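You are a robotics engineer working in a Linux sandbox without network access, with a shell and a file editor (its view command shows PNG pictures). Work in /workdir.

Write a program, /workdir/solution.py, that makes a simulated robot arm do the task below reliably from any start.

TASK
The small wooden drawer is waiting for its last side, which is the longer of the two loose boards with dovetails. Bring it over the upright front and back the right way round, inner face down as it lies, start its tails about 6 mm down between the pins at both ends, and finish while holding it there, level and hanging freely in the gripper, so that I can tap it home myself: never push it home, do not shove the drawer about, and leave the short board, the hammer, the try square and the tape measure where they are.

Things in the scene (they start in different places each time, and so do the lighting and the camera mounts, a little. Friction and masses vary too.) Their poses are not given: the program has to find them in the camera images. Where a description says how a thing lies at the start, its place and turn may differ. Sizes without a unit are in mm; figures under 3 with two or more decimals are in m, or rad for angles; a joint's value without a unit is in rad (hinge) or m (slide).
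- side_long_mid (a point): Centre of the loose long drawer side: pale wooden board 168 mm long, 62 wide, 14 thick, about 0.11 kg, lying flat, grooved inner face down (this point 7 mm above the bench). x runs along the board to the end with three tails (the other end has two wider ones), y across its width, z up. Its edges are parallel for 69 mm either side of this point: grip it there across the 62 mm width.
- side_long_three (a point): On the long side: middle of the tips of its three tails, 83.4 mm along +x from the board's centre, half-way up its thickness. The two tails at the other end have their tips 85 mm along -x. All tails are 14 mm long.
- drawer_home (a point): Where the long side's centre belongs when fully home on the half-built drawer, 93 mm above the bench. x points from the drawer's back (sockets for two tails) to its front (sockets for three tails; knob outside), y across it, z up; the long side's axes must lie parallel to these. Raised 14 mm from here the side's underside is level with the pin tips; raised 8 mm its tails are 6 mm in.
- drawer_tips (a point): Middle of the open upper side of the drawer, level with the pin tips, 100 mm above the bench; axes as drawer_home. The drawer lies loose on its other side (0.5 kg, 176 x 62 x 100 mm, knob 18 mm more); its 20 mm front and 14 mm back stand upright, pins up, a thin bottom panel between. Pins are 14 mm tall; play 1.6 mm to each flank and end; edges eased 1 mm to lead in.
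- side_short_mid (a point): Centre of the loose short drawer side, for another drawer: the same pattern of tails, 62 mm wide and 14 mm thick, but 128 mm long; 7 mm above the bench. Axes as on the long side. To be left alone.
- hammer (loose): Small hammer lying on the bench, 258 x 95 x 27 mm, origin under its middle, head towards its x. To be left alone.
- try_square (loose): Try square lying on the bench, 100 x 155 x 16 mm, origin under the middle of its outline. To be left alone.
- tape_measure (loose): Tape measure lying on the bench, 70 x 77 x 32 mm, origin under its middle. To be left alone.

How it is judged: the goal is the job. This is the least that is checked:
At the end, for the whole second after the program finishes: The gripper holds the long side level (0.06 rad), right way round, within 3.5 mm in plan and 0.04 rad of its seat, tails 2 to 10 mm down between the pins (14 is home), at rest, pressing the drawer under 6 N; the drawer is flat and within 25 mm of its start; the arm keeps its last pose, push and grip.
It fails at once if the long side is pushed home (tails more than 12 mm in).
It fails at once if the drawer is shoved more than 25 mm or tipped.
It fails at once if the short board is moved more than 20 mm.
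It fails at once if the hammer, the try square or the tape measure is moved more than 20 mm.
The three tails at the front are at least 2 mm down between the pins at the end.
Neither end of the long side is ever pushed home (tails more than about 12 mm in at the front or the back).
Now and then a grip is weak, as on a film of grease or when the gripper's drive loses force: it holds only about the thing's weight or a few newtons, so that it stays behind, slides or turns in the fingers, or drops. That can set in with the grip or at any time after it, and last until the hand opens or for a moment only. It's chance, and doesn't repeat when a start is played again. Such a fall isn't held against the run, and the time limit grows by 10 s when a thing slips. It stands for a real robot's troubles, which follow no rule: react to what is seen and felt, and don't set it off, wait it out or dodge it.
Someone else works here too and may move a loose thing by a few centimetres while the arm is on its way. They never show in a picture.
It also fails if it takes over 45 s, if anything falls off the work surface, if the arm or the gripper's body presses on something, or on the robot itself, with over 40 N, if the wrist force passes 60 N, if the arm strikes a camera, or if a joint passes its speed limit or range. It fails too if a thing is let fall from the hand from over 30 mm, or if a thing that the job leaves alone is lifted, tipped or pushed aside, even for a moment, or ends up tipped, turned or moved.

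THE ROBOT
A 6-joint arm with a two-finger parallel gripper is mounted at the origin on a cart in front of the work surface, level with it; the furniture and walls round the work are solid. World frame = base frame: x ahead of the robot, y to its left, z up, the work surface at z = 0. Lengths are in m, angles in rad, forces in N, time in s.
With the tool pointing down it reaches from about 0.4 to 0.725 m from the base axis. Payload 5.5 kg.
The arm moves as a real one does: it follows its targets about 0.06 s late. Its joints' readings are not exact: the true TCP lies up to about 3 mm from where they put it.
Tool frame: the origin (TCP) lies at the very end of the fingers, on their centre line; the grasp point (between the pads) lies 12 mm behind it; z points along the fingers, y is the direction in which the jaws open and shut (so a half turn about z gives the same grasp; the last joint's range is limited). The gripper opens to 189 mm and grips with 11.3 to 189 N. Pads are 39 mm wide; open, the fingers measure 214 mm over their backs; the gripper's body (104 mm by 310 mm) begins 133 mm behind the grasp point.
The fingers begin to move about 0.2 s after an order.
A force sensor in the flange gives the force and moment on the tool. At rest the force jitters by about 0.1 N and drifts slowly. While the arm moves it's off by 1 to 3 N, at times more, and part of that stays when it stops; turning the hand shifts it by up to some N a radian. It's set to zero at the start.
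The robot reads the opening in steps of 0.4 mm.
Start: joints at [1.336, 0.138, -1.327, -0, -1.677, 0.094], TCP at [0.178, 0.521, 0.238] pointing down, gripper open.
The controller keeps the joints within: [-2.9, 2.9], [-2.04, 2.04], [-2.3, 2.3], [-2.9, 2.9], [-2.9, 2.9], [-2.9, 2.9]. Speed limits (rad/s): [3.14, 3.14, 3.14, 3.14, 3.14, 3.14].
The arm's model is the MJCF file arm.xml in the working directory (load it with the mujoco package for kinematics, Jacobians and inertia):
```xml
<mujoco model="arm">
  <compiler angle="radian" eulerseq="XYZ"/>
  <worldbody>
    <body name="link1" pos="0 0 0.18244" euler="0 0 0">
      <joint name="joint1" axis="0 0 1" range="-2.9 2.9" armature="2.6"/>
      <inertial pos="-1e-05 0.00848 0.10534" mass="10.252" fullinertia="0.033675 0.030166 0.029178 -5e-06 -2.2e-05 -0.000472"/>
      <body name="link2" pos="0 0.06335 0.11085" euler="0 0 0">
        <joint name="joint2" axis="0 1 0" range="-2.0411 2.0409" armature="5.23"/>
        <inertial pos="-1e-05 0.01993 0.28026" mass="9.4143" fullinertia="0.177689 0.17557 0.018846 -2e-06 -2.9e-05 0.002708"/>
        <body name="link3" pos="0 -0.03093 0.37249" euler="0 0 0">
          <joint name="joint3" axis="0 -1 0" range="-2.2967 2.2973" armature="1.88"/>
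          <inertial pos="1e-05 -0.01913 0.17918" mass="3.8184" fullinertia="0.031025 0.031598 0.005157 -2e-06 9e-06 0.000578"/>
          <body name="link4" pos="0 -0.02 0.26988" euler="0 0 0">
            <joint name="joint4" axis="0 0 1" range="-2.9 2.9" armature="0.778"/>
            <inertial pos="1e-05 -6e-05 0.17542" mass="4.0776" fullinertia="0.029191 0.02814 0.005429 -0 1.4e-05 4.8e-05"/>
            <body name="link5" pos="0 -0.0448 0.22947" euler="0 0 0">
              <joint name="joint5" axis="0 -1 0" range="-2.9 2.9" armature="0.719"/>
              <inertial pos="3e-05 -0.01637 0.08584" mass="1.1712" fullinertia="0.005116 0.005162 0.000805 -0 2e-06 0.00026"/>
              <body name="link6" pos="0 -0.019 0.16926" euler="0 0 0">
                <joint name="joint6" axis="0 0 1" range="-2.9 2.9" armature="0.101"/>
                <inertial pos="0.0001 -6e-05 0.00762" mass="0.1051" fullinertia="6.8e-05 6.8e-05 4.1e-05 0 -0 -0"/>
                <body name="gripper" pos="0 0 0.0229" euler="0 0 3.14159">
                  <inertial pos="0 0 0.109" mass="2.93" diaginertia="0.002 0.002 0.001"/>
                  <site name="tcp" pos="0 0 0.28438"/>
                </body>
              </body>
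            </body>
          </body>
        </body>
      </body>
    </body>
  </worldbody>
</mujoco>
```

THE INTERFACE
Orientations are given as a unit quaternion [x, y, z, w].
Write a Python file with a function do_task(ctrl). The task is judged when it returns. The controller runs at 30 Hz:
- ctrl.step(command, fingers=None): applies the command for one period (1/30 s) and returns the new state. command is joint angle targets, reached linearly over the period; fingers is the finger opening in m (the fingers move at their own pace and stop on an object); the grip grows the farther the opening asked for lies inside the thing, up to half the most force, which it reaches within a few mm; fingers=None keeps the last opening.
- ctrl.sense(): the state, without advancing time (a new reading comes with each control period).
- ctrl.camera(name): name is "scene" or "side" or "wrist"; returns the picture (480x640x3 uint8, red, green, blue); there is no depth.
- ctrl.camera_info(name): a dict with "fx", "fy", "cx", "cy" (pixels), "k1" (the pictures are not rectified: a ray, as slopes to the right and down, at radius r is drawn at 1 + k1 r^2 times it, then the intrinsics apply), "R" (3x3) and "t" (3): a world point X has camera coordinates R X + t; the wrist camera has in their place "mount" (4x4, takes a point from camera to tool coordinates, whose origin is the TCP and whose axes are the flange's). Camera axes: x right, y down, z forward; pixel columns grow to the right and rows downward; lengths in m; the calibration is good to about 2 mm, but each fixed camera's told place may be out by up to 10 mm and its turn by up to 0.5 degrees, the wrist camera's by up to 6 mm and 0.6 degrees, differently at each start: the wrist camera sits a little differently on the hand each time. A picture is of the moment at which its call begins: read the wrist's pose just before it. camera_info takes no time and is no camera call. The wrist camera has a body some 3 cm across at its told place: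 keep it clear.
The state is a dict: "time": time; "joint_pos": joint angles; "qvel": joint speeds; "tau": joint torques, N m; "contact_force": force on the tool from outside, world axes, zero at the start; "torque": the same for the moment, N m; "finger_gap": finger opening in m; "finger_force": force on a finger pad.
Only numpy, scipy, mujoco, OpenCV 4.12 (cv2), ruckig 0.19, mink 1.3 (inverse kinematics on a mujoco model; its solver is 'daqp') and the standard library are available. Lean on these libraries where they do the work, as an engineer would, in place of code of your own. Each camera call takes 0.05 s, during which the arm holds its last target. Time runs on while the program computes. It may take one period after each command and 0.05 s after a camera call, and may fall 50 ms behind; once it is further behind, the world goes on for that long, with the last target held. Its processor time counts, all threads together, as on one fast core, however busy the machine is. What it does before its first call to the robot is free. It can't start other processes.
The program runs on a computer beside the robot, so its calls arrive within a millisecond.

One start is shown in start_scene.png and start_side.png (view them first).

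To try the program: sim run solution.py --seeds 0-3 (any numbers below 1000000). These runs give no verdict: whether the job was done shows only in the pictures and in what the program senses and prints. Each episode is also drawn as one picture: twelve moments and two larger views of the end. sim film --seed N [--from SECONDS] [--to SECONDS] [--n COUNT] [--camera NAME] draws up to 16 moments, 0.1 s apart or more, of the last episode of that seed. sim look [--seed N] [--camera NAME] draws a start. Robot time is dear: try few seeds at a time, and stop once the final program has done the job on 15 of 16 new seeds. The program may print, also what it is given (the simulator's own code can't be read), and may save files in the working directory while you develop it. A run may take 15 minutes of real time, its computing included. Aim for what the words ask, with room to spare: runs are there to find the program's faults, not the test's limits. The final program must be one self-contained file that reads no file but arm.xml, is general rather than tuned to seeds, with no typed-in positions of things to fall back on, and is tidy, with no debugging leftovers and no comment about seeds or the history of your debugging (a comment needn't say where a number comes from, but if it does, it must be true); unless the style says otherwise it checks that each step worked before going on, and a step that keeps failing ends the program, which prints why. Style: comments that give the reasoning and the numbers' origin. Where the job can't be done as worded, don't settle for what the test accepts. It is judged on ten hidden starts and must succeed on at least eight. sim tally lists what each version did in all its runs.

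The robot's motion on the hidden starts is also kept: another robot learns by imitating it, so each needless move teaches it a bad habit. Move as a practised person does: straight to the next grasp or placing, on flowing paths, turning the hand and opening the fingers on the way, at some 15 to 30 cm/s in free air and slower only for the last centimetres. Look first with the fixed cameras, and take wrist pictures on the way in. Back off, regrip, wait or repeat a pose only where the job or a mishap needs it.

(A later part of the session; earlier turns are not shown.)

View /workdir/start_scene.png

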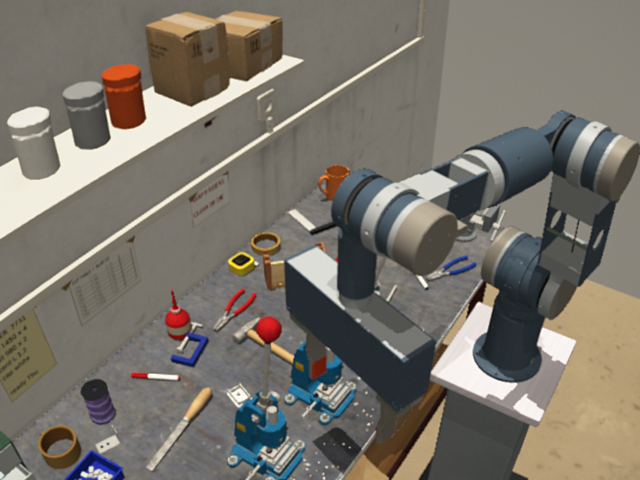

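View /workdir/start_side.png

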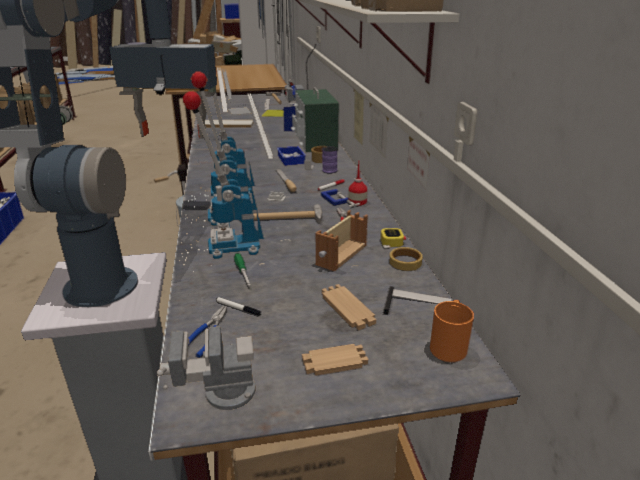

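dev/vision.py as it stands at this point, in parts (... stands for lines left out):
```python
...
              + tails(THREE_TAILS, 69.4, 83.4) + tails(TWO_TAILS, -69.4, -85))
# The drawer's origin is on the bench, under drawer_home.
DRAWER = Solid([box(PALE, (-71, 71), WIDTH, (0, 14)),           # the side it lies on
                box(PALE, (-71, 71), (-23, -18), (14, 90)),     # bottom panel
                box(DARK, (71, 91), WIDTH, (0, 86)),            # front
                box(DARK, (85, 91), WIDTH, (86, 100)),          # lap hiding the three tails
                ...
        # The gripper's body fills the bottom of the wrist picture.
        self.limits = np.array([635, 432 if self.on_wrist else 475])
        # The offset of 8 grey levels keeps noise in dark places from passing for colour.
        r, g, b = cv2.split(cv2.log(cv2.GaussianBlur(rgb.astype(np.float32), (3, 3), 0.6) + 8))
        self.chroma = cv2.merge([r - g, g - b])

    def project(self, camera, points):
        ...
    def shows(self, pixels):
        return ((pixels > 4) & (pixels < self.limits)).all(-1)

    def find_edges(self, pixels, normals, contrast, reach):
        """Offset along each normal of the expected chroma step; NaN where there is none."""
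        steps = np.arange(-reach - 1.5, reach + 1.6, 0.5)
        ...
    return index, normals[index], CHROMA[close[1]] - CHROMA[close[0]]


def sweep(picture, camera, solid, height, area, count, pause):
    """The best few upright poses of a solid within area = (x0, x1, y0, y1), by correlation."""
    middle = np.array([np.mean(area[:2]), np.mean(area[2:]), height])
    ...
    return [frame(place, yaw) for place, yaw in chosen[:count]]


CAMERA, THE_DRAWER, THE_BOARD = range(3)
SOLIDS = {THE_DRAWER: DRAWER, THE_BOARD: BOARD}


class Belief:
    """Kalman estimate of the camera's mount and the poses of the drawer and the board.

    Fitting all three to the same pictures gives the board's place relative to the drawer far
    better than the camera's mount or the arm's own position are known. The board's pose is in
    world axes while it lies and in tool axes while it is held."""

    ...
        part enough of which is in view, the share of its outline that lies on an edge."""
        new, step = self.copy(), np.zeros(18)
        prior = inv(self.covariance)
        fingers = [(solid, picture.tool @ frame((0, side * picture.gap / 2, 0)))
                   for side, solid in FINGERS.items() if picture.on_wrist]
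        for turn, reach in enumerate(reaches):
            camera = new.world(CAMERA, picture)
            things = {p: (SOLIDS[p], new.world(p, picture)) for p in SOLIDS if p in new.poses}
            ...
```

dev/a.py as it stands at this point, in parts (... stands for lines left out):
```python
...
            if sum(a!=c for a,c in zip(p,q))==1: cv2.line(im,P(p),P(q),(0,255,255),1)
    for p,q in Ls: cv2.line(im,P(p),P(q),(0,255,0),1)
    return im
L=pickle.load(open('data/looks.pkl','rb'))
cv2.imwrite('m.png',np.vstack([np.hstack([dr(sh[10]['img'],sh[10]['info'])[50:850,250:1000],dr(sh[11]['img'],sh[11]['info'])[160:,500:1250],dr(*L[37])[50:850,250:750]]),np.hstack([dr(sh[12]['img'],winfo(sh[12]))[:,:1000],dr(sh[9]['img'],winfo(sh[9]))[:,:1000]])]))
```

```bash
cd /workdir; python - <<'E'
s=open('dev/vision.py').read()
s='''"""Start the long dovetailed side into the half-built drawer and hold it there.

The side camera finds the drawer and the long board. On the way in, wrist pictures fit shape
models of both to the picture's edges, first lying, then with the board in the hand. Paths are
waypoints run through a smoothing filter, so they flow and can be corrected on the move.
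"""
import itertools
'''+s
s=s.replace('''        r, g, b = cv2.split(cv2.log(cv2.GaussianBlur(rgb.astype(np.float32), (3, 3), 0.6) + 8))
        self.chroma = cv2.merge([r - g, g - b])''','''        r, g, b = cv2.split(cv2.log(rgb.astype(np.float32) + 8))
        self.chroma = cv2.GaussianBlur(cv2.merge([r - g, g - b]), (3, 3), 0.6)''')
s=s.replace("box(PALE, (-71, 71), (-23, -18), (14, 90)),     # bottom panel","box(PALE, (-71, 71), (-23.5, -18), (14, 89)),   # bottom panel")
s=s.replace('''    def find_edges(self''','''    def fingers(self):
        return [(solid, self.tool @ frame((0, side * self.gap / 2, 0)))
                for side, solid in FINGERS.items() if self.on_wrist]

    def find_edges(self''')
s=s.replace('''        fingers = [(solid, picture.tool @ frame((0, side * picture.gap / 2, 0)))
                   for side, solid in FINGERS.items() if picture.on_wrist]
''','''        fingers = picture.fingers()
''')
a=s.index('def sweep(');b=s.index('CAMERA, THE_DRAWER')
s=s[:a]+'''def sweep(picture, camera, solid, height, area, hidden, pause):
    """The best few upright poses of a solid in area = (x0, x1, y0, y1), as (score, pose).

    A drawing of the solid is slid over the picture at every 10 degrees of turn. What the
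    `hidden` items cover counts neither for nor against it."""
    middle = np.array([np.mean(area[:2]), np.mean(area[2:]), height])
    distance = max((middle - camera[:3, 3]) @ camera[:3, 2], 0.15)
    scale = min(1.0, distance / picture.focal[0] / (3 * MM))       # about 3 mm a pixel
    half = 52

    def paint(image, pixels, value):
        cv2.fillConvexPoly(image, cv2.convexHull(np.round(pixels * 16).astype(np.int32)), value, shift=4)

    wood, dark = picture.wood()
    wood -= 0.35
    wood[picture.limits[1]:] = 0
    for other, T in hidden:
        for pixels in picture.project(camera, apply(T, other.corners)):
            paint(wood, pixels, 0)
            paint(dark, pixels, 0)
    maps = [cv2.resize(m, None, fx=scale, fy=scale, interpolation=cv2.INTER_AREA) for m in (wood, dark)]
    rim = picture.project(camera, np.array([(x, y, height) for x in area[:2] for y in area[2:]])) * scale
    size = np.array(maps[0].shape[::-1])
    low = np.clip(rim.min(0), 0, size - 2).astype(int)
    high = np.clip(rim.max(0), low + 1, size - 1).astype(int)
    wood, dark = (np.pad(m, half)[low[1]:high[1] + 2 * half + 1, low[0]:high[0] + 2 * half + 1] for m in maps)
    pixels = np.stack(np.meshgrid(np.arange(low[0], high[0] + 1), np.arange(low[1], high[1] + 1)), -1)
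    rays = picture.rays(camera, (pixels + 0.5) / scale - 0.5)
    places = camera[:3, 3] + rays * (height - camera[2, 3]) / rays[..., 2:]
    inside = ((places[..., :2] >= area[::2]) & (places[..., :2] <= area[1::2])).all(-1)
    found = []
    for yaw in np.arange(0, np.pi if solid is BOARD else 2 * np.pi, np.pi / 18):
        pause()
        T = frame(middle, yaw)
        corners = picture.project(camera, apply(T, solid.corners)) - picture.project(camera, middle)
        drawing = np.zeros((2 * half + 1,) * 2, np.uint8)
        far_first = np.argsort(-norm(apply(T, solid.centres[1:]) - camera[:3, 3], axis=1))
        for i in np.r_[0, 1 + far_first]:
            paint(drawing, corners[i] * scale + half, int(solid.material[i]))
        pale, brown = (drawing == PALE).astype(np.float32), (drawing == DARK).astype(np.float32)
        body = pale + brown
        ring = cv2.dilate(body, np.ones((7, 7))) - body
        shape = body / max(body.sum(), 1) - 0.5 * ring / max(ring.sum(), 1)
        score = cv2.matchTemplate(wood, shape, cv2.TM_CCORR)
        if brown.any():
            tint = brown / brown.sum() - pale / max(pale.sum(), 1)
            score += 0.7 * cv2.matchTemplate(dark, tint, cv2.TM_CCORR)
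        score[~inside] = -1
        at = np.unravel_index(score.argmax(), score.shape)
        found.append((score[at], frame(places[at], yaw)))
    chosen = []
    for score, T in sorted(found, key=lambda f: -f[0]):
        if score > 0 and all(norm(T[:3, 3] - U[:3, 3]) > 0.03 or abs(np.sin(heading(T) - heading(U))) > 0.25
                             for _, U in chosen):
            chosen.append((score, T))
    return chosen[:2]


'''+s[b:]
s=s.rstrip()+'''

    def searched(self, picture, part, area, heights, pause):
        """The belief with `part` found afresh in the area, whichever way round fits better."""
        camera = self.world(CAMERA, picture)
        hidden = picture.fingers()
        if part == THE_DRAWER and self.held:
            hidden.append((BOARD, self.world(THE_BOARD, picture)))
        best, best_score = self.copy(), -np.inf
        for height in heights:
            # The drawer's pale panel can pass for a board lying on the bench.
            drawer = [(DRAWER, self.poses[THE_DRAWER])] if part == THE_BOARD and height < 0.05 else []
            for fill, T in sweep(picture, camera, SOLIDS[part], height, area, hidden + drawer, pause):
                for guess in (T, T @ HALF_TURN):
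                    trial = self.copy()
                    trial.reset(part, guess, LYING)
                    trial = trial.fitted(picture, [part], WIDE if picture.on_wrist else NEAR, pause)
                    score = fill + trial.match.get(part, 0)
                    if score > best_score:
                        best, best_score = trial, score
        return best
'''
s=s.replace('''SOLIDS = {THE_DRAWER: DRAWER, THE_BOARD: BOARD}
''','''SOLIDS = {THE_DRAWER: DRAWER, THE_BOARD: BOARD}
# Uncertainties as x, y, z (m) and turns about them (rad).
LYING = (0.012, 0.012, 0.0015, 0.004, 0.004, 0.1)       # flat on the bench, roughly placed
TUMBLED = (0.012, 0.012, 0.02, 0.3, 0.3, 0.1)           # may rest on something
GRIPPED = (0.003, 0.0005, 0.001, 0.006, 0.006, 0.006)   # the pads centre and square the board
NEAR, WIDE = (6, 4, 3, 2), (20, 12, 8, 5, 3, 2)         # edge search distances, pixels
GOOD_MATCH = 0.62       # true fits score about 0.75 to 0.95, wrong ones under 0.6
''')
open('dev/part1.py','w').write(s)
E
cat > dev/part2.py <<'E'


# ------------------------------------------------------------------- planning
# A hand pose is (x, y, z, yaw, pitch, roll) of the TCP, with no pitch or roll when it points down.

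PERIOD = 1 / 30
FLIP = frame(roll=np.pi)        # between a hand pose's axes (z up) and the tool's (z down)
SMOOTHING = np.hanning(19)[1:-1] / np.hanning(19).sum()     # blends each corner over 0.57 s
CRUISE, TURN_RATE = 0.28, 1.7   # m/s, rad/s
WRIST_HEIGHT = 0.4765           # joint 5's axis above the TCP, from arm.xml
MARGIN = 0.012                  # wanted gap to the furniture, which is known to about 5 mm
HOME = 0.093                    # the board's centre when fully home
STARTED, READY, CARRIED = 0.008, 0.019, 0.034       # raised from home: 6 mm in, 5 and 20 mm clear

# The workshop's fixed furniture, triangulated from the cameras, and the moving parts as simple
# shapes. Over a far drawer the arm's wrist rides just at the height of the wall shelf.
WORKSHOP = """
<mujoco>
  <default>
    <geom type="box" contype="0" conaffinity="1" margin="0.015"/>
    <default class="rod"><geom type="capsule" size="0.012"/></default>
    <default class="knob"><geom type="sphere" size="0.025"/></default>
    <default class="moving"><geom contype="1" conaffinity="0"/></default>
  </default>
  <worldbody>
    <geom name="wall" pos="0.95 0 0.5" size="0.1 1 0.5"/>
    <geom name="shelf" pos="0.777 0.54 0.816" size="0.11 0.6 0.2"/>
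    <geom name="bracket" class="rod" fromto="0.705 0.07 0.612 0.86 0.07 0.48"/>
    <geom name="press" pos="0.335 0.16 0.095" size="0.042 0.035 0.095"/>
    <geom name="press_column" pos="0.39 0.16 0.07" size="0.018 0.033 0.07"/>
    <geom class="rod" fromto="0.345 0.157 0.17 0.28 0.159 0.422"/>
    <geom class="rod" fromto="0.345 0.372 0.17 0.287 0.374 0.44"/>
    <geom class="rod" fromto="0.345 0.587 0.17 0.318 0.587 0.415"/>
    <geom class="knob" pos="0.28 0.159 0.422"/>
    <geom class="knob" pos="0.287 0.374 0.44"/>
    <geom class="knob" pos="0.318 0.587 0.415"/>
    <geom name="vise" pos="0.283 -0.42 0.055" size="0.092 0.055 0.055"/>
    <geom name="mug" type="cylinder" pos="0.79 -0.4 0.05" size="0.043 0.05"/>
    <body name="drawer" mocap="true"><geom pos="0.003 0 0.05" size="0.088 0.031 0.05"/></body>
    <body name="hand" childclass="moving">
      <freejoint/>
      <geom name="fingertips" pos="0 0 0.025" size="0.02 0.053 0.025"/>
      <geom name="fingers" pos="0 0 0.09" size="0.02 0.07 0.04"/>
      <geom name="carriages" pos="0 0 0.137" size="0.045 0.13 0.01"/>
      <geom name="body" pos="0 0 0.21" size="0.052 0.155 0.065"/>
      <geom name="camera" type="sphere" pos="0.096 -0.018 0.244" size="0.028"/>
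      <geom name="flange" type="capsule" fromto="0 0 0.29 0 0 0.45" size="0.035"/>
      <body name="wrist" pos="0 0 0.4765">
        <joint axis="0 0 1"/>
        <geom type="cylinder" fromto="0 -0.035 0 0 0.14 0" size="0.056"/>
        <geom type="capsule" fromto="0 0.064 0 -0.2 0.064 0" size="0.045"/>
      </body>
    </body>
    <body name="board" childclass="moving"><freejoint/><geom size="0.085 0.031 0.007"/></body>
  </worldbody>
</mujoco>"""


def hand_frame(pose):
    return frame(pose[:3], *pose[3:])


def arm_bearing(wrist):
    """Joint 1's angle for a place of the wrist, which arm.xml puts 51 mm to the arm's right."""
    return np.arctan2(wrist[..., 1], wrist[..., 0]) + 0.0514 / np.hypot(wrist[..., 0], wrist[..., 1])


def hand_pose(H):
    """The pose for a hand frame, its yaw wound so that the last joint is within half a turn."""
    yaw, pitch, roll = Rotation.from_matrix(H[:3, :3]).as_euler("ZYX")
    bearing = arm_bearing(H[:3, 3] + WRIST_HEIGHT * H[:3, 2])
    return np.r_[H[:3, 3], bearing + wrap(yaw - bearing), pitch, roll]


def last_joint(pose):
    return arm_bearing(pose[:3] + WRIST_HEIGHT * hand_frame(pose)[:3, 2]) - pose[3]


def raised(pose, height):
    return pose + (0, 0, height, 0, 0, 0)


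def seat_pose(drawer, grip, rise):
    """The hand pose that holds the board `rise` above home; `grip` is the hand in board axes."""
    return hand_pose(drawer @ frame((0, 0, HOME + rise)) @ grip)


def line(start, end, speed):
    """One pose for each control period along a straight leg."""
    duration = max(norm(end[:3] - start[:3]) / speed, norm(end[3:] - start[3:]) / TURN_RATE)
    return np.linspace(start, end, max(1, round(duration / PERIOD)) + 1)[1:]


class Planner:
    """Chooses grips and paths that keep clear of the furniture and the drawer."""

    # Detours of a path's middle waypoint: how far along it lies, and its shift.
    DETOURS = list(itertools.product((0.25, 0.55, 0.9), (0, -0.05, -0.1, 0.05), (0, -0.09), (0, -0.07, 0.04)))

    def __init__(self):
        self.model = mujoco.MjModel.from_xml_string(WORKSHOP)
        self.data = mujoco.MjData(self.model)
        self.pause = lambda: None

    def clearance(self, poses, drawer=None, grip=None, give_up=-np.inf):
        """The least gap at these poses, with the drawer standing and the board held if given."""
        data, poses = self.data, np.atleast_2d(poses)
        turns = Rotation.from_euler("ZYX", poses[:, 3:])
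        bearing = arm_bearing(poses[:, :3] + WRIST_HEIGHT * turns.apply((0, 0, 1)))
        forearm = turns.apply(np.c_[np.cos(bearing), np.sin(bearing), 0 * bearing], inverse=True)
        board = frame((0, 0, -9)) if grip is None else inv(grip)
        states = np.c_[poses[:, :3], turns.as_quat(scalar_first=True), np.arctan2(forearm[:, 1], forearm[:, 0]),
                       poses[:, :3] + turns.apply(board[:3, 3]),
                       (turns * Rotation.from_matrix(board[:3, :3])).as_quat(scalar_first=True)]
        drawer = frame((0, 0, -5)) if drawer is None else drawer
        data.mocap_pos[0] = drawer[:3, 3]
        mujoco.mju_mat2Quat(data.mocap_quat[0], drawer[:3, :3].ravel())
        least = 0.015
        for state in states:
            data.qpos[:] = state
            mujoco.mj_kinematics(self.model, data)
            mujoco.mj_collision(self.model, data)
            for pair in {tuple(pair) for pair in data.contact.geom}:
                least = min(least, mujoco.mj_geomDistance(self.model, data, *pair, 0.015, None))
            if least < give_up:
                break
        return least

    def seat_clearance(self, drawer, grip):
        return self.clearance([seat_pose(drawer, grip, rise) for rise in (STARTED, CARRIED)])

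    def choose_grip(self, board, drawer, yaw_now):
        """The hand in board axes: upright and with the least turning, if there is room.

        Leaning the hand along the board moves the wrist out from under the shelf, or the body
        away from a lever, while the board stays level. Also tells whether the last joint can
        turn far enough to seat the board with this grip."""
        options = []
        for turn, lean in itertools.product((0, np.pi), (0, 0.1, -0.1, 0.2, -0.2, 0.3, -0.3, 0.42, -0.42)):
            # The fingertips' lowest corner stays 3 mm above the board's underside, and the part
            # of the pads that touches stays centred on the board.
            grip = frame(yaw=turn) @ frame((-0.025 * lean, 0, -0.004 + 0.0195 * abs(np.sin(lean))), pitch=lean)
            pick, seat = hand_pose(board @ grip), seat_pose(drawer, grip, STARTED)
            if abs(last_joint(pick)) < 2.8:
                # A board that has fallen on the drawer is gripped right beside it.
                beside = drawer if board[2, 3] < 0.05 else None
                gap = min(self.clearance([pick, raised(pick, 0.05)], beside), self.seat_clearance(drawer, grip))
                seats = abs(last_joint(seat)) < 2.8
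                effort = abs(pick[3] - yaw_now) + abs(seat[3] - pick[3]) + 10 * (abs(pick[4]) + abs(seat[4]))
                options.append((effort + 1500 * max(0, MARGIN - gap) + 25 * (not seats), len(options), grip, seats))
                self.pause()
        return min(options)[2:]

    def route(self, start, goal, rises, drops, drawer, grip=None, lead=()):
        """The shortest clear path that leaves upwards to one of the heights `rises` and comes
        down from one of `drops`, turning on the way. `lead` are the poses that come just before."""
        ends = min(self.clearance(start, drawer, grip), self.clearance(goal, drawer, grip))
        wanted = min(MARGIN, ends - 0.001)
        options = []
        for (i, rise), (j, drop), (share, *shift) in itertools.product(enumerate(rises), enumerate(drops), self.DETOURS):
            up, over = np.r_[start[:2], max(start[2], rise)], np.r_[goal[:2], max(goal[2], drop)]
            via = up + share * (over - up) + shift
            if via[2] > 0.05 and (any(shift) or share == 0.55):
                length = norm(via - up) + norm(over - via)
                options.append((length + 0.2 * norm(shift) + 0.05 * (i + j), len(options), up, via, over))
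        best, best_gap = None, -np.inf
        for _, _, up, via, over in sorted(options):
            share = norm(via - up) / (norm(via - up) + norm(over - via) + 1e-9)
            corners = [start, np.r_[up, start[3:]], np.r_[via, start[3:] + share * (goal - start)[3:]],
                       np.r_[over, goal[3:]], goal]
            path = np.vstack([line(a, b, speed) for a, b, speed in zip(corners, corners[1:], (0.22, CRUISE, CRUISE, 0.16))
                              if norm(b - a) > 1e-4] or [goal])
            before = np.vstack([[start] * len(SMOOTHING), *lead])[-len(SMOOTHING):]
            padded = np.vstack([before, path, [goal] * len(SMOOTHING)])
            smooth = np.lib.stride_tricks.sliding_window_view(padded, len(SMOOTHING), axis=0)[::2] @ SMOOTHING
            gap = self.clearance(smooth, drawer, grip, give_up=best_gap)
            if gap > best_gap:
                best, best_gap = path, gap
            if gap >= wanted:
                break
            self.pause()
        if best_gap < min(0, wanted):
            raise Failure("no way past the shelf and the presses")
        return best


# ------------------------------------------------------------------------ arm


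class Failure(Exception):
    """The job can't go on."""


class Mishap(Exception):
    """A step went wrong and can be tried again."""


class Arm:
    """Streams queued hand poses through the smoothing filter and inverse kinematics."""

    def __init__(self, ctrl):
        self.ctrl = ctrl
        model = mujoco.MjModel.from_xml_path("arm.xml")
        self.reading, self.solver = mink.Configuration(model), mink.Configuration(model)
        self.task = mink.FrameTask("tcp", "site", position_cost=1.0, orientation_cost=1.0)
        self.state = ctrl.sense()
        self.solver.update(self.state["joint_pos"])
        self.queue = deque()
        self.stop_at(hand_pose(self.tool() @ FLIP))
        self.targets = deque([self.solver.q] * 3, maxlen=3)
        self.trim = np.zeros(6)
        self.fingers = None
        self.watch = None
        self.busy_since = time.process_time()

    def tool(self):
        self.reading.update(self.state["joint_pos"])
        return self.reading.get_transform_frame_to_world("tcp", "site").as_matrix()

    def stop_at(self, pose):
        self.queue.clear()
        self.recent = deque([pose] * len(SMOOTHING), maxlen=len(SMOOTHING))
        self.pose = pose

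    @property
    def end(self):
        """Where the queued motion ends."""
        return self.queue[-1] if self.queue else self.recent[-1]

    def add(self, goal, speed):
        self.queue.extend(line(self.end, goal, speed))

    def bend(self, goal):
        """Shift the rest of the queued path, more and more, so that it ends at `goal`."""
        if len(self.queue) < 3:
            return self.add(goal, 0.1)
        self.queue = deque(np.array(self.queue) + np.linspace(0, goal - self.end, len(self.queue) + 1)[1:])

    def step(self):
        self.recent.append(self.queue.popleft() if self.queue else self.recent[-1])
        self.pose = SMOOTHING @ np.array(self.recent)
        self.task.set_target(mink.SE3.from_matrix(hand_frame(self.pose) @ FLIP))
        for _ in range(2):
            self.solver.integrate_inplace(mink.solve_ik(self.solver, [self.task], PERIOD, "daqp", 1e-6), PERIOD)
        self.targets.append(self.solver.q)
        self.state = self.ctrl.step(np.clip(self.solver.q + self.trim, -2.88, 2.88), self.fingers)
        self.busy_since = time.process_time()
        # The joints come to rest up to a millimetre's worth short of their targets. In slow
        # motion that is trimmed out, comparing with the target of 1.5 periods ago (their lag).
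        if abs(self.targets[2] - self.targets[0]).max() < 0.12 * 2 * PERIOD:
            error = (self.targets[0] + self.targets[1]) / 2 - self.state["joint_pos"]
            self.trim = np.clip(self.trim + 0.12 * error, -0.004, 0.004)
        else:
            self.trim *= 0.9
        if self.watch:
            self.watch()

    def keep_moving(self):
        """Called between pieces of a long computation, so that the motion does not stall."""
        if time.process_time() - self.busy_since > 0.022:
            self.step()

    def run(self, until=lambda: False):
        while self.queue and not until():
            self.step()

    def wait(self, seconds):
        for _ in range(round(seconds / PERIOD)):
            self.step()

    def settle(self):
        self.run()
        while np.ptp(self.recent, axis=0).max() > 1e-6:
            self.step()

    def picture(self, name):
        info = self.ctrl.camera_info(name)
        self.state = self.ctrl.sense()
        rgb = self.ctrl.camera(name)
        self.busy_since = time.process_time() + 0.02        # a camera call allows more than a period
        if name == "wrist":
            return Picture(rgb, info, self.tool(), self.state["finger_gap"])
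        return Picture(rgb, info)

    def lower(self, limit, lead=0):
        """Finish the queued descent but for `lead` periods; False if a touch stopped it.

        Only the vertical force is used: the level readings shift by several N as the hand turns."""
        readings = deque([self.state["contact_force"][2]], maxlen=12)
        for _ in range(len(self.queue) + len(SMOOTHING) - lead):
            self.step()
            push = self.state["contact_force"][2]
            if push - np.median(readings) > limit:
                self.stop_at(np.r_[self.pose[:2], self.tool()[2, 3] + 0.0005, self.pose[3:]])
                self.trim[:] = 0
                return False
            readings.append(push)
        return True


# ------------------------------------------------------------------------ job

BOARD_WIDTH = 0.062
OPEN, SHUT = BOARD_WIDTH + 0.016, BOARD_WIDTH - 0.012       # barely open: things lie close by
FIRM = 20.0                                 # N on a pad; a sound grip gives about 94
ABOVE = 0.04                                # the last look at the board is from this high
WORK_AREA = (0.38, 0.76, -0.56, 0.28)       # the bench within reach, right of the presses


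def around(T, radius):
    x, y = T[:2, 3]
    return x - radius, x + radius, y - radius, y + radius


def end_gaps(A, B):
    """How far the board's two ends at pose B are from where they are at pose A, in A's axes."""
    ends = np.array([(0.08, 0, 0), (-0.08, 0, 0)])
    return apply(inv(A) @ B, ends) - ends


class Job:
    def __init__(self, ctrl, planner):
        self.ctrl, self.planner = ctrl, planner
        self.arm = Arm(ctrl)
        self.pause = planner.pause = self.arm.keep_moving
        self.belief = Belief({})
        self.last_tool = self.arm.tool()
        self.rough = set()          # the parts that only the side camera has placed
        self.lying = None           # the board's pose when it was picked up
        self.as_gripped = None      # and in the hand just then
        self.weak_for = 0.0

    @property
    def drawer(self):
        return self.belief.poses[THE_DRAWER]

    @property
    def board(self):
        return self.belief.poses[THE_BOARD]

    @property
    def grip(self):
        """The hand in board axes, as last seen."""
        return inv(self.board) @ FLIP

    # ---- seeing

    def calibrate(self):
        """Correct the wrist camera's told mount by where it sees the red pads."""
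        self.belief.reset(CAMERA, self.ctrl.camera_info("wrist")["mount"], [0.0035] * 3 + [0.006] * 3)
        fit = self.belief.fitted(self.arm.picture("wrist"), [], WIDE, self.pause)
        if fit.match.get(None, 0) > GOOD_MATCH:
            self.belief = fit
            self.belief.loosen(CAMERA, [0.0007] * 3 + [0.002] * 3)

    def survey(self, wanted):
        """Place things roughly with the side camera; `wanted` maps parts to (area, heights)."""
        info, picture = self.ctrl.camera_info("side"), self.arm.picture("side")
        view = np.eye(4)
        view[:3, :3], view[:3, 3] = info["R"], info["t"]
        side = Belief({CAMERA: inv(view)}, held=self.belief.held)
        if THE_DRAWER in self.belief.poses:
            side.poses[THE_DRAWER] = self.drawer
        if side.held:
            side.poses[THE_BOARD] = self.arm.tool() @ self.board
        for part, (area, heights) in wanted.items():
            side = side.searched(picture, part, area, heights, self.pause)
            if side.match.get(part, 0) < 0.4:
                return False
            self.belief.reset(part, side.poses[part], LYING)
            self.rough.add(part)
        return True

    def look(self, *parts):
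        """Take a wrist picture and update the parts; returns those that it confirmed."""
        picture = self.arm.picture("wrist")
        # The arm's own error (up to 3 mm over its reach) changes as it travels, which makes
        # things on the bench seem to drift; the held board may creep.
        travel = norm(picture.tool[:3, 3] - self.last_tool[:3, 3])
        self.last_tool = picture.tool
        drift = 0.0003 + 0.004 * travel
        self.belief.loosen(THE_DRAWER, [drift, drift, drift / 2] + [2 * drift] * 3)
        self.belief.loosen(THE_BOARD, [0.0003, 0.0001, 0.0003, 0.001, 0.003, 0.001] if self.belief.held
                           else [drift, drift, drift / 2] + [2 * drift] * 3)
        return [part for part in parts
                if (self.see_held(picture) if part == THE_BOARD and self.belief.held else self.see(picture, part))]

    def see(self, picture, part):
        """Track a lying thing, or find it again if it is not where it was."""
        before = self.belief.poses[part]
        fit = self.belief.fitted(picture, [part], WIDE if part in self.rough else NEAR, self.pause)
        if part not in fit.match:
            return False
        options = [fit]
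        if part in self.rough or fit.match[part] < GOOD_MATCH:
            # The side camera can mistake which way round a thing lies, or someone has moved it.
            for guess, sigmas in ((fit.poses[part] @ HALF_TURN, LYING),):
                trial = self.belief.copy()
                trial.reset(part, guess, sigmas)
                options.append(trial.fitted(picture, [part], NEAR, self.pause))

        def best():
            return max(options, key=lambda option: option.match.get(part, 0))

        if best().match[part] < GOOD_MATCH:
            options.append(self.belief.searched(picture, part, around(before, 0.08), [before[2, 3]], self.pause))
        if best().match[part] < GOOD_MATCH and part == THE_BOARD:
            for guess, pitch in itertools.product((np.eye(4), HALF_TURN), (0, 0.3, -0.3)):
                trial = self.belief.copy()
                trial.reset(part, options[-1].poses[part] @ guess @ frame(pitch=pitch), TUMBLED)
                options.append(trial.fitted(picture, [part], WIDE, self.pause))
        if best().match[part] < GOOD_MATCH:
            return False
        self.belief = best()
        self.rough.discard(part)
        return True

    def see_held(self, picture):
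        """Follow the board in the fingers. A slight shift is allowed for; more needs a new grip."""
        fit = self.belief.fitted(picture, [THE_BOARD], NEAR, self.pause)
        if fit.match.get(THE_BOARD, 1) < GOOD_MATCH:
            trial = self.belief.copy()
            trial.loosen(THE_BOARD, (0.005, 0, 0.004, 0, 0.08, 0))
            fit = trial.fitted(picture, [THE_BOARD], WIDE, self.pause)
        if fit.match.get(THE_BOARD, 0) < 0.45:
            raise Mishap("the board is not where it was gripped")
        self.belief = fit
        if self.as_gripped is not None and abs(end_gaps(self.as_gripped, self.board)).max() > 0.004:
            raise Mishap("the board has slipped in the fingers")
        return True

    def holding(self):
        return abs(self.arm.state["finger_gap"] - BOARD_WIDTH) < 0.003

    def watch_grip(self):
        self.weak_for = self.weak_for + PERIOD if self.arm.state["finger_force"] < FIRM else 0.0
        if not self.holding():
            raise Mishap("the board has left the fingers")
        # Once the tails are starting, carrying on is safer than going back with a weak grip.
        if self.weak_for > 0.25 and self.arm.pose[2] > seat_pose(self.drawer, self.grip, READY)[2] * self.over_seat():
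            raise Mishap("the grip has gone weak")

    def over_seat(self):
        return norm(self.arm.pose[:2] - self.drawer[:2, 3]) < 0.03

    # ---- steps

    def cross_presses(self):
        """Up from between the press levers and over their knobs, 0.465 m high, to the open bench."""
        arm = self.arm
        arm.fingers = OPEN
        arm.add(np.r_[arm.end[:2] - (0, 0.025), 0.49, arm.end[3:]], CRUISE)
        arm.add(np.r_[0.35, 0.29, 0.49, arm.end[3:]], CRUISE)

    def aim_at_board(self):
        """Choose the grip and queue the way to just above it."""
        arm = self.arm
        grip, seats = self.planner.choose_grip(self.board, self.drawer, arm.end[3])
        goal = raised(hand_pose(self.board @ grip), ABOVE)
        height = goal[2] + 0.07
        rise = 0.13 if norm(goal[:2] - arm.end[:2]) > 0.06 else 0
        arm.queue.extend(self.planner.route(arm.end, goal, (rise, 0.06), (height, 0), self.drawer,
                                            lead=[*arm.recent, *arm.queue]))
        return grip, seats

    def approach_board(self):
        """Fly to just above the board, correcting by wrist pictures on the way in."""
        arm = self.arm
        grip, seats = self.aim_at_board()

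        def follow(*parts):
            nonlocal grip, seats
            before = self.board, self.drawer
            seen = self.look(*parts)
            if max(abs(end_gaps(*pair)).max() for pair in zip(before, (self.board, self.drawer))) > 0.02:
                arm.queue = deque(itertools.islice(arm.queue, 3))
                grip, seats = self.aim_at_board()
            else:
                arm.bend(raised(hand_pose(self.board @ grip), ABOVE))
            return seen

        if THE_DRAWER in self.rough:
            arm.run(until=lambda: arm.pose[1] < self.drawer[1, 3] + 0.03)
            follow(THE_DRAWER)
        arm.run(until=lambda: norm(arm.pose[:3] - arm.end[:3]) < 0.17)
        follow(THE_BOARD)
        for _ in range(4):
            arm.run()
            arm.wait(2 * PERIOD)
            aimed = arm.end
            if not follow(THE_BOARD):
                arm.settle()
                if not self.survey({THE_BOARD: (around(self.board, 0.12), [self.board[2, 3]])}):
                    break
                grip, seats = self.aim_at_board()
            elif norm(arm.end - aimed) < 0.02 and norm(arm.end[:2] - aimed[:2]) < 0.004:
                return hand_pose(self.board @ grip), seats
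        raise Mishap("the long board is not to be seen under the hand")

    def pick(self):
        """Grip the board across its middle; tells whether this grip can seat it."""
        arm = self.arm
        pose, seats = self.approach_board()
        arm.add(raised(pose, 0.012), 0.11)
        arm.add(pose, 0.05)
        # The fingers start 0.2 s after their order, so it is given just before the hand arrives.
        if not arm.lower(limit=8.0, lead=7) and arm.end[2] - pose[2] > 0.005:
            raise Mishap("the fingers touched something on the way down")
        arm.fingers = SHUT
        for _ in range(30):
            arm.step()
            if arm.state["finger_force"] > 3 * FIRM:
                break
        if not self.holding() or arm.state["finger_force"] < FIRM:
            raise Mishap("the fingers did not get a firm hold")
        self.lying = self.board
        seen = inv(arm.tool()) @ self.board
        self.belief.held, self.as_gripped, self.weak_for = True, None, 0.0
        self.belief.reset(THE_BOARD, nudged(seen, np.r_[0, -seen[1, 3], 0, 0, 0, 0]), GRIPPED)
        self.look(THE_BOARD)
        self.as_gripped = self.board
        arm.watch = self.watch_grip
        return seats

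    def hover_pose(self, rise):
        pose = seat_pose(self.drawer, self.grip, rise)
        if abs(last_joint(pose)) > 2.87 or self.planner.seat_clearance(self.drawer, self.grip) < 0:
            raise Mishap("the drawer can't be reached with this grip")
        return pose

    def carry(self):
        """Lift the board and bring it over the drawer, looking at both on the way."""
        arm = self.arm

        def aim():
            goal = self.hover_pose(CARRIED)
            arm.queue.extend(self.planner.route(arm.end, goal, (goal[2], 0.06), (0,), self.drawer, self.grip,
                                                lead=[*arm.recent, *arm.queue]))

        start = arm.end
        aim()
        arm.run(until=lambda: arm.pose[2] > start[2] + 0.012)
        self.look(THE_BOARD)
        arm.run(until=lambda: norm(arm.pose[:3] - arm.end[:3]) < 0.10 and abs(arm.pose[3] - arm.end[3]) < 0.8)
        for attempt in range(4):
            seen = self.look(THE_BOARD, THE_DRAWER)
            if THE_DRAWER not in seen and attempt > 0:
                arm.settle()
                self.survey({THE_DRAWER: (around(self.drawer, 0.1), [0])})
            goal = self.hover_pose(CARRIED)
            shift = abs(end_gaps(hand_frame(arm.end), hand_frame(goal))).max()
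            if shift > 0.02:
                arm.queue.clear()
                aim()
            else:
                arm.bend(goal)
            if attempt > 0 and THE_DRAWER in seen and shift < 0.004:
                return
            arm.run()
            arm.wait(5 * PERIOD)
        raise Mishap("the drawer is not to be seen under the board")

    def misfit(self, rise):
        """The board's ends relative to where they belong, in drawer axes."""
        return end_gaps(self.drawer @ frame((0, 0, HOME + rise)), self.arm.tool() @ self.board)

    def insert(self):
        """Line up just above the pins, lower the tails 6 mm and check; False if they caught."""
        arm = self.arm
        for _ in range(4):
            aimed = self.hover_pose(READY)
            arm.add(aimed, 0.045)
            if not arm.lower(limit=6.0, lead=6):
                return False
            if THE_DRAWER not in self.look(THE_BOARD, THE_DRAWER):
                return False
            # The play is 1.6 mm; the last 0.8 mm of correction is made on the way down.
            if abs(end_gaps(hand_frame(aimed), hand_frame(self.hover_pose(READY)))[:, :2]).max() < 0.0008:
                break
        else:
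            return False
        free = arm.state["contact_force"][2]
        arm.add(self.hover_pose(READY), 0.045)
        for _ in range(3):
            arm.add(self.hover_pose(STARTED), 0.016)
            if not arm.lower(limit=2.5):
                return False
            if THE_DRAWER not in self.look(THE_BOARD, THE_DRAWER):
                return False
            misfit = self.misfit(STARTED)
            if abs(misfit[:, :2]).max() < 0.001 and abs(misfit[:, 2]).max() < 0.002:
                return arm.state["contact_force"][2] - free < 2.5
        return False

    def seat(self):
        for _ in range(3):
            self.carry()
            if self.insert():
                return
            print("the tails did not start freely: lifting them out for another look")
            self.arm.queue.clear()
            self.arm.add(np.r_[self.arm.end[:2], self.hover_pose(CARRIED)[2], self.arm.end[3:]], 0.06)
            self.belief.loosen(THE_DRAWER, (0.002, 0.002, 0, 0, 0, 0.02))
        raise Failure("the tails would not start between the pins")

    def set_down(self, turn=0.0):
        """Lay the board back where it was picked up, turned by `turn`, and let go."""
        arm = self.arm

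        def watch():
            if not self.holding():
                raise Mishap("the board has left the fingers")

        arm.watch = watch
        place = self.lying @ frame(yaw=turn)
        pose = hand_pose(place @ self.grip)
        away = norm(pose[:2] - arm.end[:2]) > 0.02
        goal = raised(pose, 0.02)
        if away or turn:
            height = seat_pose(self.drawer, self.grip, CARRIED)[2] if away else 0.045
            arm.queue.extend(self.planner.route(arm.end, goal, (height, 0.06), (height, 0.06), self.drawer,
                                                self.grip, lead=arm.recent))
        elif arm.end[2] > goal[2]:
            arm.add(goal, 0.15)
        arm.run()
        arm.add(pose, 0.03)
        arm.lower(limit=5.0)
        self.let_go(place)

    def let_go(self, place):
        """Open, and rise a little to see the board, which is thought to lie at `place`."""
        arm = self.arm
        arm.watch, arm.fingers = None, OPEN
        self.belief.held = False
        self.belief.reset(THE_BOARD, place, LYING)
        self.rough.add(THE_BOARD)
        arm.settle()
        arm.wait(0.4)
        arm.add(np.r_[arm.end[:2], max(arm.end[2], place[2, 3] + ABOVE), arm.end[3:]], 0.15)

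    def recover(self):
        """After a mishap, get back to an open hand and a board whose place is known."""
        arm = self.arm
        arm.watch = None
        arm.queue.clear()
        if self.belief.held and self.holding():
            try:
                return self.set_down()
            except Mishap as mishap:
                print(mishap)
                arm.queue.clear()
        last = arm.tool() @ self.board if self.belief.held else self.board
        on_bench = frame((*last[:2, 3], 0.007), heading(last))
        fell = self.belief.held and last[2, 3] > 0.03
        self.let_go(on_bench if self.belief.held else last)
        if fell:
            arm.settle()
            heights = [0.007] + [HOME + 0.01] * bool(norm(last[:2, 3] - self.drawer[:2, 3]) < 0.15)
            self.belief.reset(THE_DRAWER, self.drawer, (0.002, 0.002, 0.001, 0.003, 0.003, 0.02))
            fit = self.belief.searched(arm.picture("wrist"), THE_BOARD, around(last, 0.15), heights, self.pause)
            if fit.match.get(THE_BOARD, 0) > GOOD_MATCH:
                self.belief = fit
            else:
                self.survey({THE_BOARD: (around(last, 0.2), heights)})

    def run(self):
        self.calibrate()
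        if not self.survey({THE_DRAWER: ((0.42, 0.74, -0.18, 0.26), [0]), THE_BOARD: (WORK_AREA, [0.007])}):
            raise Failure("the side camera does not show the drawer and the long board")
        self.cross_presses()
        for _ in range(5):
            try:
                if self.pick():
                    return self.seat()
                print("the last joint can't turn far enough with either grip: turning the board first")
                self.set_down(turn=0.6 * np.sign(last_joint(self.arm.end)))
            except Mishap as mishap:
                print(f"{self.arm.state['time']:.1f} s: {mishap}")
                self.recover()
        raise Failure("five tries at the board have failed")


def do_task(ctrl):
    job = Job(ctrl, Planner())
    try:
        job.run()
    except Failure as failure:
        job.arm.watch = None
        job.arm.queue.clear()
        job.arm.settle()
        print(f"Giving up: {failure}.")
    else:
        depth = 6 - job.misfit(STARTED)[:, 2] / MM
        print(f"Holding the side with its tails {depth[0]:.1f} mm in at the front and {depth[1]:.1f} mm at the back.")
E
cat dev/part1.py dev/part2.py > solution.py
cat > dev/t4.py <<'E'
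import sys;sys.path.insert(0,'/workdir')
from solution import *
import pickle
np.set_printoptions(precision=2,suppress=True,linewidth=200)
L=pickle.load(open('data/looks.pkl','rb'));nop=lambda:None;P=Planner();out=[]
for n,(im,info) in enumerate(L):
    t=time.process_time();p=Picture(im,info);C=np.eye(4);C[:3,:3]=info['R'];C[:3,3]=info['t'];b=Belief({0:inv(C)})
    b=b.searched(p,1,(0.42, 0.74, -0.18, 0.26),[0],nop);m1=b.match[1];b=b.searched(p,2,WORK_AREA,[.007],nop);t1=time.process_time()
    D,B=b.poses[1],b.poses[2];out.append((D,B))
    s0=np.array([.178,.521,.238,1.242,0,0]);s1=np.r_[.178,.496,.49,s0[3:]];s2=np.r_[.35,.29,.49,s0[3:]];lead=np.vstack([[s0]*17,line(s0,s1,CRUISE),line(s1,s2,CRUISE)])
    g,seats=P.choose_grip(B,D,1.242);t2=time.process_time();pk=hand_pose(B@g);st=seat_pose(D,g,CARRIED)
    def gap(path,*a):
        pad=np.vstack([[path[0]]*17,path,[path[-1]]*17]);return P.clearance(np.lib.stride_tricks.sliding_window_view(pad,17,axis=0)@SMOOTHING,*a)*1e3
    try:
        r1=P.route(s2,raised(pk,ABOVE),(.13,.06),(pk[2]+.11,0),D,lead=lead);t3=time.process_time()
        r2=P.route(pk,st,(st[2],.06),(0,),D,g);t4=time.process_time()
        x=f'gaps {gap(np.vstack([lead,r1]),D):.0f} {gap(np.vstack([pk,r2]),D,g):.0f} T {len(r1)/30:.1f} {len(r2)/30:.1f} cpu {t1-t:.2f} {t2-t1:.2f} {t3-t2:.2f} {t4-t3:.2f}'
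    except Failure as e:x=str(e)
    print(n,f'{m1:.2f} {b.match[2]:.2f}',D[:2,3],f'{heading(D):.1f}',B[:2,3],f'{heading(B):.1f}',seats,f'lean {pk[4]:.2f} q6 {last_joint(pk):.1f} {last_joint(st):.1f} seatgap {P.seat_clearance(D,g)*1e3:.0f}',x)
pickle.dump(out,open('data/layouts.pkl','wb'))
E
python dev/t4.py
```

```text
0 0.82 0.89 [0.52 0.13] 2.1 [ 0.5  -0.25] 0.5 True lean 0.00 q6 -0.8 -1.7 seatgap 15 gaps 15 15 T 2.8 1.9 cpu 0.25 0.03 0.01 0.01
1 0.88 0.91 [0.59 0.12] -1.6 [ 0.53 -0.37] 2.8 True lean -0.00 q6 -0.2 -1.3 seatgap 14 gaps 15 14 T 3.2 2.3 cpu 0.29 0.02 0.01 0.01
2 0.91 0.48 [ 0.46 -0.05] -2.8 [ 0.61 -0.24] 0.1 True lean 0.10 q6 -0.4 2.8 seatgap 15 gaps 15 15 T 3.1 2.2 cpu 0.24 0.02 0.08 0.00
3 0.84 0.95 [0.52 0.02] 1.8 [ 0.61 -0.29] -1.5 True lean 0.00 q6 -2.0 1.5 seatgap 15 gaps 15 15 T 3.0 2.3 cpu 0.22 0.03 0.01 0.01
4 0.81 0.94 [0.58 0.06] -0.4 [ 0.57 -0.11] -0.4 True lean -0.00 q6 0.3 0.6 seatgap 15 gaps 15 15 T 2.6 1.1 cpu 0.23 0.02 0.01 0.01
5 0.84 0.84 [0.57 0.09] -1.2 [ 0.47 -0.44] 1.0 True lean 0.00 q6 -1.7 1.5 seatgap 15 gaps 13 15 T 3.4 2.5 cpu 0.24 0.03 0.02 0.01
6 0.71 0.96 [0.53 0.07] 1.8 [ 0.71 -0.15] 2.4 True lean 0.10 q6 -2.5 -1.5 seatgap 15 gaps 15 0 T 2.6 1.5 cpu 0.23 0.03 0.15 0.07
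7 0.89 0.15 [ 0.57 -0.04] 3.0 [ 0.47 -0.45] -1.9 True lean 0.00 q6 -1.9 0.1 seatgap 15 gaps 12 15 T 3.4 2.0 cpu 0.22 0.03 0.02 0.01
8 0.87 0.96 [ 0.55 -0.05] -2.2 [ 0.58 -0.43] -2.4 True lean 0.00 q6 -1.3 -0.9 seatgap 15 gaps 15 15 T 3.5 1.9 cpu 0.23 0.03 0.01 0.01
9 0.82 0.91 [0.65 0.01] -0.1 [ 0.5  -0.24] -2.7 True lean -0.20 q6 2.4 0.2 seatgap 15 gaps 15 15 T 2.8 2.1 cpu 0.31 0.03 0.01 0.01
10 0.92 0.97 [ 0.55 -0.01] 2.1 [ 0.45 -0.33] 1.9 True lean 0.00 q6 -2.5 -2.0 seatgap 15 gaps 0 0 T 3.1 1.7 cpu 0.24 0.03 0.02 0.01
11 0.92 0.97 [ 0.58 -0.07] -1.3 [ 0.5  -0.35] -2.0 True lean 0.00 q6 -1.7 -1.8 seatgap 15 gaps 15 15 T 3.1 1.6 cpu 0.23 0.03 0.01 0.01
12 0.80 0.94 [0.59 0.03] -0.7 [ 0.54 -0.22] -0.8 True lean 0.00 q6 -2.7 -2.3 seatgap 15 gaps 15 15 T 2.8 1.4 cpu 0.31 0.03 0.01 0.01
13 0.80 0.25 [0.62 0.1 ] 2.4 [ 0.42 -0.3 ] 1.0 True lean 0.10 q6 -1.4 -2.1 seatgap 14 gaps 15 -8 T 3.0 2.1 cpu 0.25 0.03 0.02 0.01
14 0.85 0.94 [ 0.56 -0.11] -1.5 [ 0.61 -0.27] -2.5 True lean -0.20 q6 -1.1 -1.9 seatgap 15 gaps -0 -1 T 3.0 1.1 cpu 0.24 0.03 0.02 0.01
15 0.90 0.76 [ 0.52 -0.01] 2.6 [ 0.56 -0.42] 0.2 True lean 0.00 q6 -0.8 -2.5 seatgap 15 gaps 15 15 T 3.4 2.0 cpu 0.25 0.03 0.02 0.01
16 0.92 0.92 [0.61 0.12] -1.6 [ 0.57 -0.32] 0.2 True lean -0.42 q6 -0.8 2.1 seatgap 6 gaps 15 6 T 3.1 2.1 cpu 0.30 0.03 0.01 0.01
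17 0.89 0.46 [0.55 0.09] -2.3 [ 0.5  -0.22] -0.1 True lean 0.00 q6 -0.3 2.6 seatgap 15 gaps 12 15 T 2.8 1.9 cpu 0.23 0.02 0.01 0.01
18 0.83 0.08 [0.66 0.06] -0.6 [ 0.58 -0.38] -0.7 True lean -0.20 q6 0.3 0.9 seatgap 15 gaps 15 15 T 3.3 2.2 cpu 0.24 0.02 0.01 0.01
19 0.80 0.93 [0.62 0.06] 2.0 [ 0.6  -0.22] -3.0 True lean -0.20 q6 -0.5 1.5 seatgap 15 gaps 15 15 T 2.9 1.5 cpu 0.25 0.03 0.02 0.01
20 0.75 0.96 [0.59 0.06] -0.5 [ 0.49 -0.28] -1.8 True lean 0.00 q6 -1.8 -2.5 seatgap 15 gaps 15 15 T 2.9 1.8 cpu 0.24 0.03 0.02 0.01
21 0.85 0.49 [ 0.61 -0.09] -0.2 [ 0.51 -0.2 ] 0.3 True lean -0.10 q6 -0.6 0.2 seatgap 15 gaps 15 15 T 2.7 1.0 cpu 0.23 0.03 0.01 0.01
22 0.83 0.92 [ 0.55 -0.06] 1.8 [ 0.58 -0.27] -1.1 True lean 0.00 q6 -2.4 1.3 seatgap 15 gaps 15 13 T 3.0 2.5 cpu 0.23 0.03 0.01 0.01
23 0.87 0.92 [0.63 0.1 ] 2.9 [ 0.49 -0.32] -0.5 True lean 0.10 q6 0.0 -2.7 seatgap 15 gaps 15 15 T 3.0 2.5 cpu 0.24 0.02 0.02 0.01
24 0.67 0.95 [0.49 0.1 ] -0.8 [ 0.64 -0.14] -3.1 True lean 0.00 q6 -0.1 -2.0 seatgap 15 gaps 13 -0 T 2.4 1.6 cpu 0.26 0.02 0.12 0.03
25 0.83 0.94 [0.53 0.05] 1.8 [ 0.62 -0.32] 1.6 True lean 0.00 q6 -2.0 -1.6 seatgap 15 gaps 15 15 T 3.2 1.9 cpu 0.23 0.03 0.01 0.02
26 0.90 0.95 [0.56 0.02] 1.3 [ 0.47 -0.36] 1.1 True lean 0.00 q6 -1.7 -1.2 seatgap 15 gaps 13 15 T 3.2 1.9 cpu 0.31 0.03 0.02 0.01
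27 0.82 0.97 [0.5  0.11] -3.0 [ 0.6 -0.3] 1.3 True lean -0.00 q6 1.4 0.2 seatgap 15 gaps 15 6 T 3.1 2.0 cpu 0.24 0.03 0.01 0.01
28 0.80 0.93 [ 0.66 -0.06] 2.3 [ 0.56 -0.35] 2.4 True lean -0.30 q6 0.3 1.0 seatgap 15 gaps 15 15 T 3.2 1.6 cpu 0.24 0.02 0.01 0.01
29 0.59 0.39 [0.46 0.  ] -1.5 [ 0.56 -0.25] -2.7 True lean 0.00 q6 -0.8 -1.5 seatgap 15 gaps 15 15 T 2.9 1.5 cpu 0.24 0.03 0.01 0.00
30 0.85 0.91 [0.5  0.06] -0.4 [ 0.49 -0.24] 0.6 True lean 0.00 q6 -0.9 0.6 seatgap 15 gaps 14 15 T 2.8 1.6 cpu 0.31 0.03 0.01 0.01
31 0.86 0.95 [0.55 0.06] -3.1 [ 0.53 -0.18] 1.4 True lean -0.00 q6 1.5 0.2 seatgap 15 gaps 15 15 T 2.7 1.6 cpu 0.24 0.03 0.01 0.01
32 0.81 0.96 [0.53 0.11] -2.8 [ 0.56 -0.25] 0.0 True lean -0.00 q6 2.8 -0.0 seatgap 15 gaps 15 15 T 3.0 2.6 cpu 0.23 0.02 0.01 0.01
33 0.96 0.99 [ 0.56 -0.02] -1.6 [ 0.44 -0.32] 1.2 True lean 0.00 q6 -1.7 1.6 seatgap 15 gaps 14 0 T 3.0 2.2 cpu 0.25 0.03 0.02 0.01
34 0.88 0.94 [0.58 0.16] 1.5 [ 0.6  -0.32] -2.6 True lean 0.00 q6 -1.0 2.0 seatgap 15 gaps 15 13 T 3.1 2.3 cpu 0.23 0.03 0.01 0.02
35 0.88 0.96 [0.57 0.04] 0.2 [ 0.54 -0.16] -1.1 True lean -0.00 q6 0.9 -0.0 seatgap 15 gaps 15 15 T 2.7 1.3 cpu 0.22 0.03 0.01 0.01
36 0.83 0.93 [0.47 0.02] -1.3 [ 0.52 -0.34] 0.2 True lean 0.00 q6 -0.7 1.4 seatgap 15 gaps 15 15 T 3.1 1.8 cpu 0.30 0.03 0.01 0.01
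37 0.62 0.92 [0.46 0.13] -1.1 [ 0.62 -0.2 ] 2.3 True lean 0.00 q6 -2.5 1.5 seatgap -1 gaps 15 -10 T 2.5 2.2 cpu 0.30 0.03 0.11 0.06
38 0.83 0.95 [0.53 0.03] -1.0 [ 0.47 -0.37] 1.8 True lean 0.00 q6 -2.3 1.2 seatgap 15 gaps 13 15 T 3.2 2.2 cpu 0.21 0.03 0.02 0.01
39 0.80 0.96 [ 0.62 -0.08] -0.8 [ 0.54 -0.33] 3.1 True lean 0.10 q6 -0.4 -2.4 seatgap 15 gaps 15 15 T 3.1 2.0 cpu 0.23 0.03 0.01 0.02
40 0.92 0.96 [0.63 0.06] -1.9 [ 0.47 -0.16] -0.4 True lean 0.20 q6 0.1 2.0 seatgap 15 gaps 15 15 T 2.6 1.6 cpu 0.23 0.02 0.02 0.01
41 0.89 0.79 [0.57 0.13] 0.9 [ 0.43 -0.33] 2.5 True lean 0.42 q6 0.0 2.3 seatgap 15 gaps 0 0 T 3.0 2.3 cpu 0.25 0.02 0.01 0.14
42 0.84 0.92 [ 0.45 -0.  ] -1.4 [ 0.56 -0.18] 0.9 True lean 0.00 q6 -1.1 1.5 seatgap 15 gaps 15 15 T 2.7 1.9 cpu 0.23 0.03 0.01 0.00
43 0.82 0.94 [0.52 0.13] 1.9 [ 0.49 -0.35] -1.1 True lean 0.00 q6 -2.5 1.6 seatgap 15 gaps 15 15 T 3.1 2.4 cpu 0.24 0.03 0.02 0.01
44 0.82 0.95 [ 0.65 -0.02] 2.7 [ 0.49 -0.32] 1.5 True lean 0.20 q6 -1.9 -2.6 seatgap 15 gaps 15 15 T 3.0 1.8 cpu 0.23 0.03 0.01 0.01
45 0.88 0.90 [ 0.66 -0.11] 1.4 [ 0.51 -0.3 ] 2.4 True lean 0.30 q6 0.3 1.5 seatgap 15 gaps 15 15 T 3.0 1.4 cpu 0.24 0.02 0.03 0.01
46 0.92 0.94 [0.56 0.06] 1.6 [ 0.47 -0.33] -0.4 True lean -0.00 q6 -0.1 -1.5 seatgap 15 gaps 15 15 T 3.0 2.0 cpu 0.23 0.02 0.01 0.01
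47 0.80 0.98 [0.51 0.18] 1.9 [ 0.52 -0.32] -1.5 True lean 0.00 q6 -2.1 1.7 seatgap 13 gaps 15 13 T 3.1 2.3 cpu 0.24 0.03 0.01 0.01
48 0.90 0.93 [0.52 0.14] -2.6 [ 0.64 -0.29] -2.8 True lean 0.00 q6 -0.7 -0.2 seatgap 15 gaps 15 12 T 3.1 2.2 cpu 0.24 0.03 0.03 0.02
49 0.89 0.96 [ 0.59 -0.08] -2.0 [ 0.52 -0.32] -2.3 True lean 0.00 q6 -1.3 -1.2 seatgap 15 gaps 15 15 T 3.1 1.4 cpu 0.22 0.03 0.01 0.01
50 0.91 0.88 [0.56 0.08] 1.4 [ 0.58 -0.14] -2.7 True lean 0.00 q6 -0.6 2.0 seatgap 15 gaps 15 15 T 2.6 1.9 cpu 0.24 0.03 0.01 0.01
51 0.73 0.98 [ 0.62 -0.03] -0.3 [ 0.63 -0.32] 2.1 True lean -0.10 q6 -2.5 0.4 seatgap 15 gaps 15 15 T 3.2 2.0 cpu 0.25 0.03 0.02 0.02
52 0.96 0.93 [0.54 0.01] -0.1 [ 0.56 -0.15] -2.5 True lean -0.00 q6 2.3 0.2 seatgap 15 gaps 15 15 T 2.6 1.9 cpu 0.23 0.03 0.01 0.01
53 0.92 0.92 [ 0.57 -0.01] 2.9 [ 0.55 -0.38] 2.3 True lean -0.00 q6 0.3 0.3 seatgap 15 gaps 15 15 T 3.3 1.8 cpu 0.25 0.02 0.02 0.01
54 0.90 0.95 [ 0.56 -0.01] -1.3 [ 0.55 -0.4 ] 0.2 True lean 0.00 q6 -0.7 1.4 seatgap 15 gaps 15 15 T 3.3 1.9 cpu 0.24 0.03 0.01 0.01
55 0.83 0.94 [0.45 0.07] -1.5 [ 0.47 -0.4 ] -1.1 True lean 0.00 q6 -2.6 -1.4 seatgap 15 gaps 13 8 T 3.3 2.2 cpu 0.23 0.03 0.02 0.01
56 0.89 0.03 [ 0.56 -0.08] 0.0 [ 0.53 -0.24] -0.3 True lean -0.00 q6 -0.0 -0.1 seatgap 15 gaps 15 15 T 2.9 1.1 cpu 0.31 0.02 0.01 0.01
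57 0.85 0.92 [0.47 0.03] 1.1 [ 0.62 -0.36] -2.9 True lean 0.00 q6 -0.7 2.2 seatgap 15 gaps 15 15 T 3.3 2.0 cpu 0.25 0.03 0.01 0.01
58 0.83 0.92 [0.54 0.03] -2.6 [ 0.6  -0.31] -2.8 True lean 0.00 q6 -0.8 -0.4 seatgap 15 gaps 15 13 T 3.1 1.8 cpu 0.23 0.03 0.01 0.01
59 0.89 0.94 [ 0.57 -0.08] 0.2 [ 0.52 -0.34] 1.1 True lean 0.00 q6 -1.6 -0.2 seatgap 15 gaps 15 15 T 3.1 1.5 cpu 0.32 0.03 0.02 0.01
```

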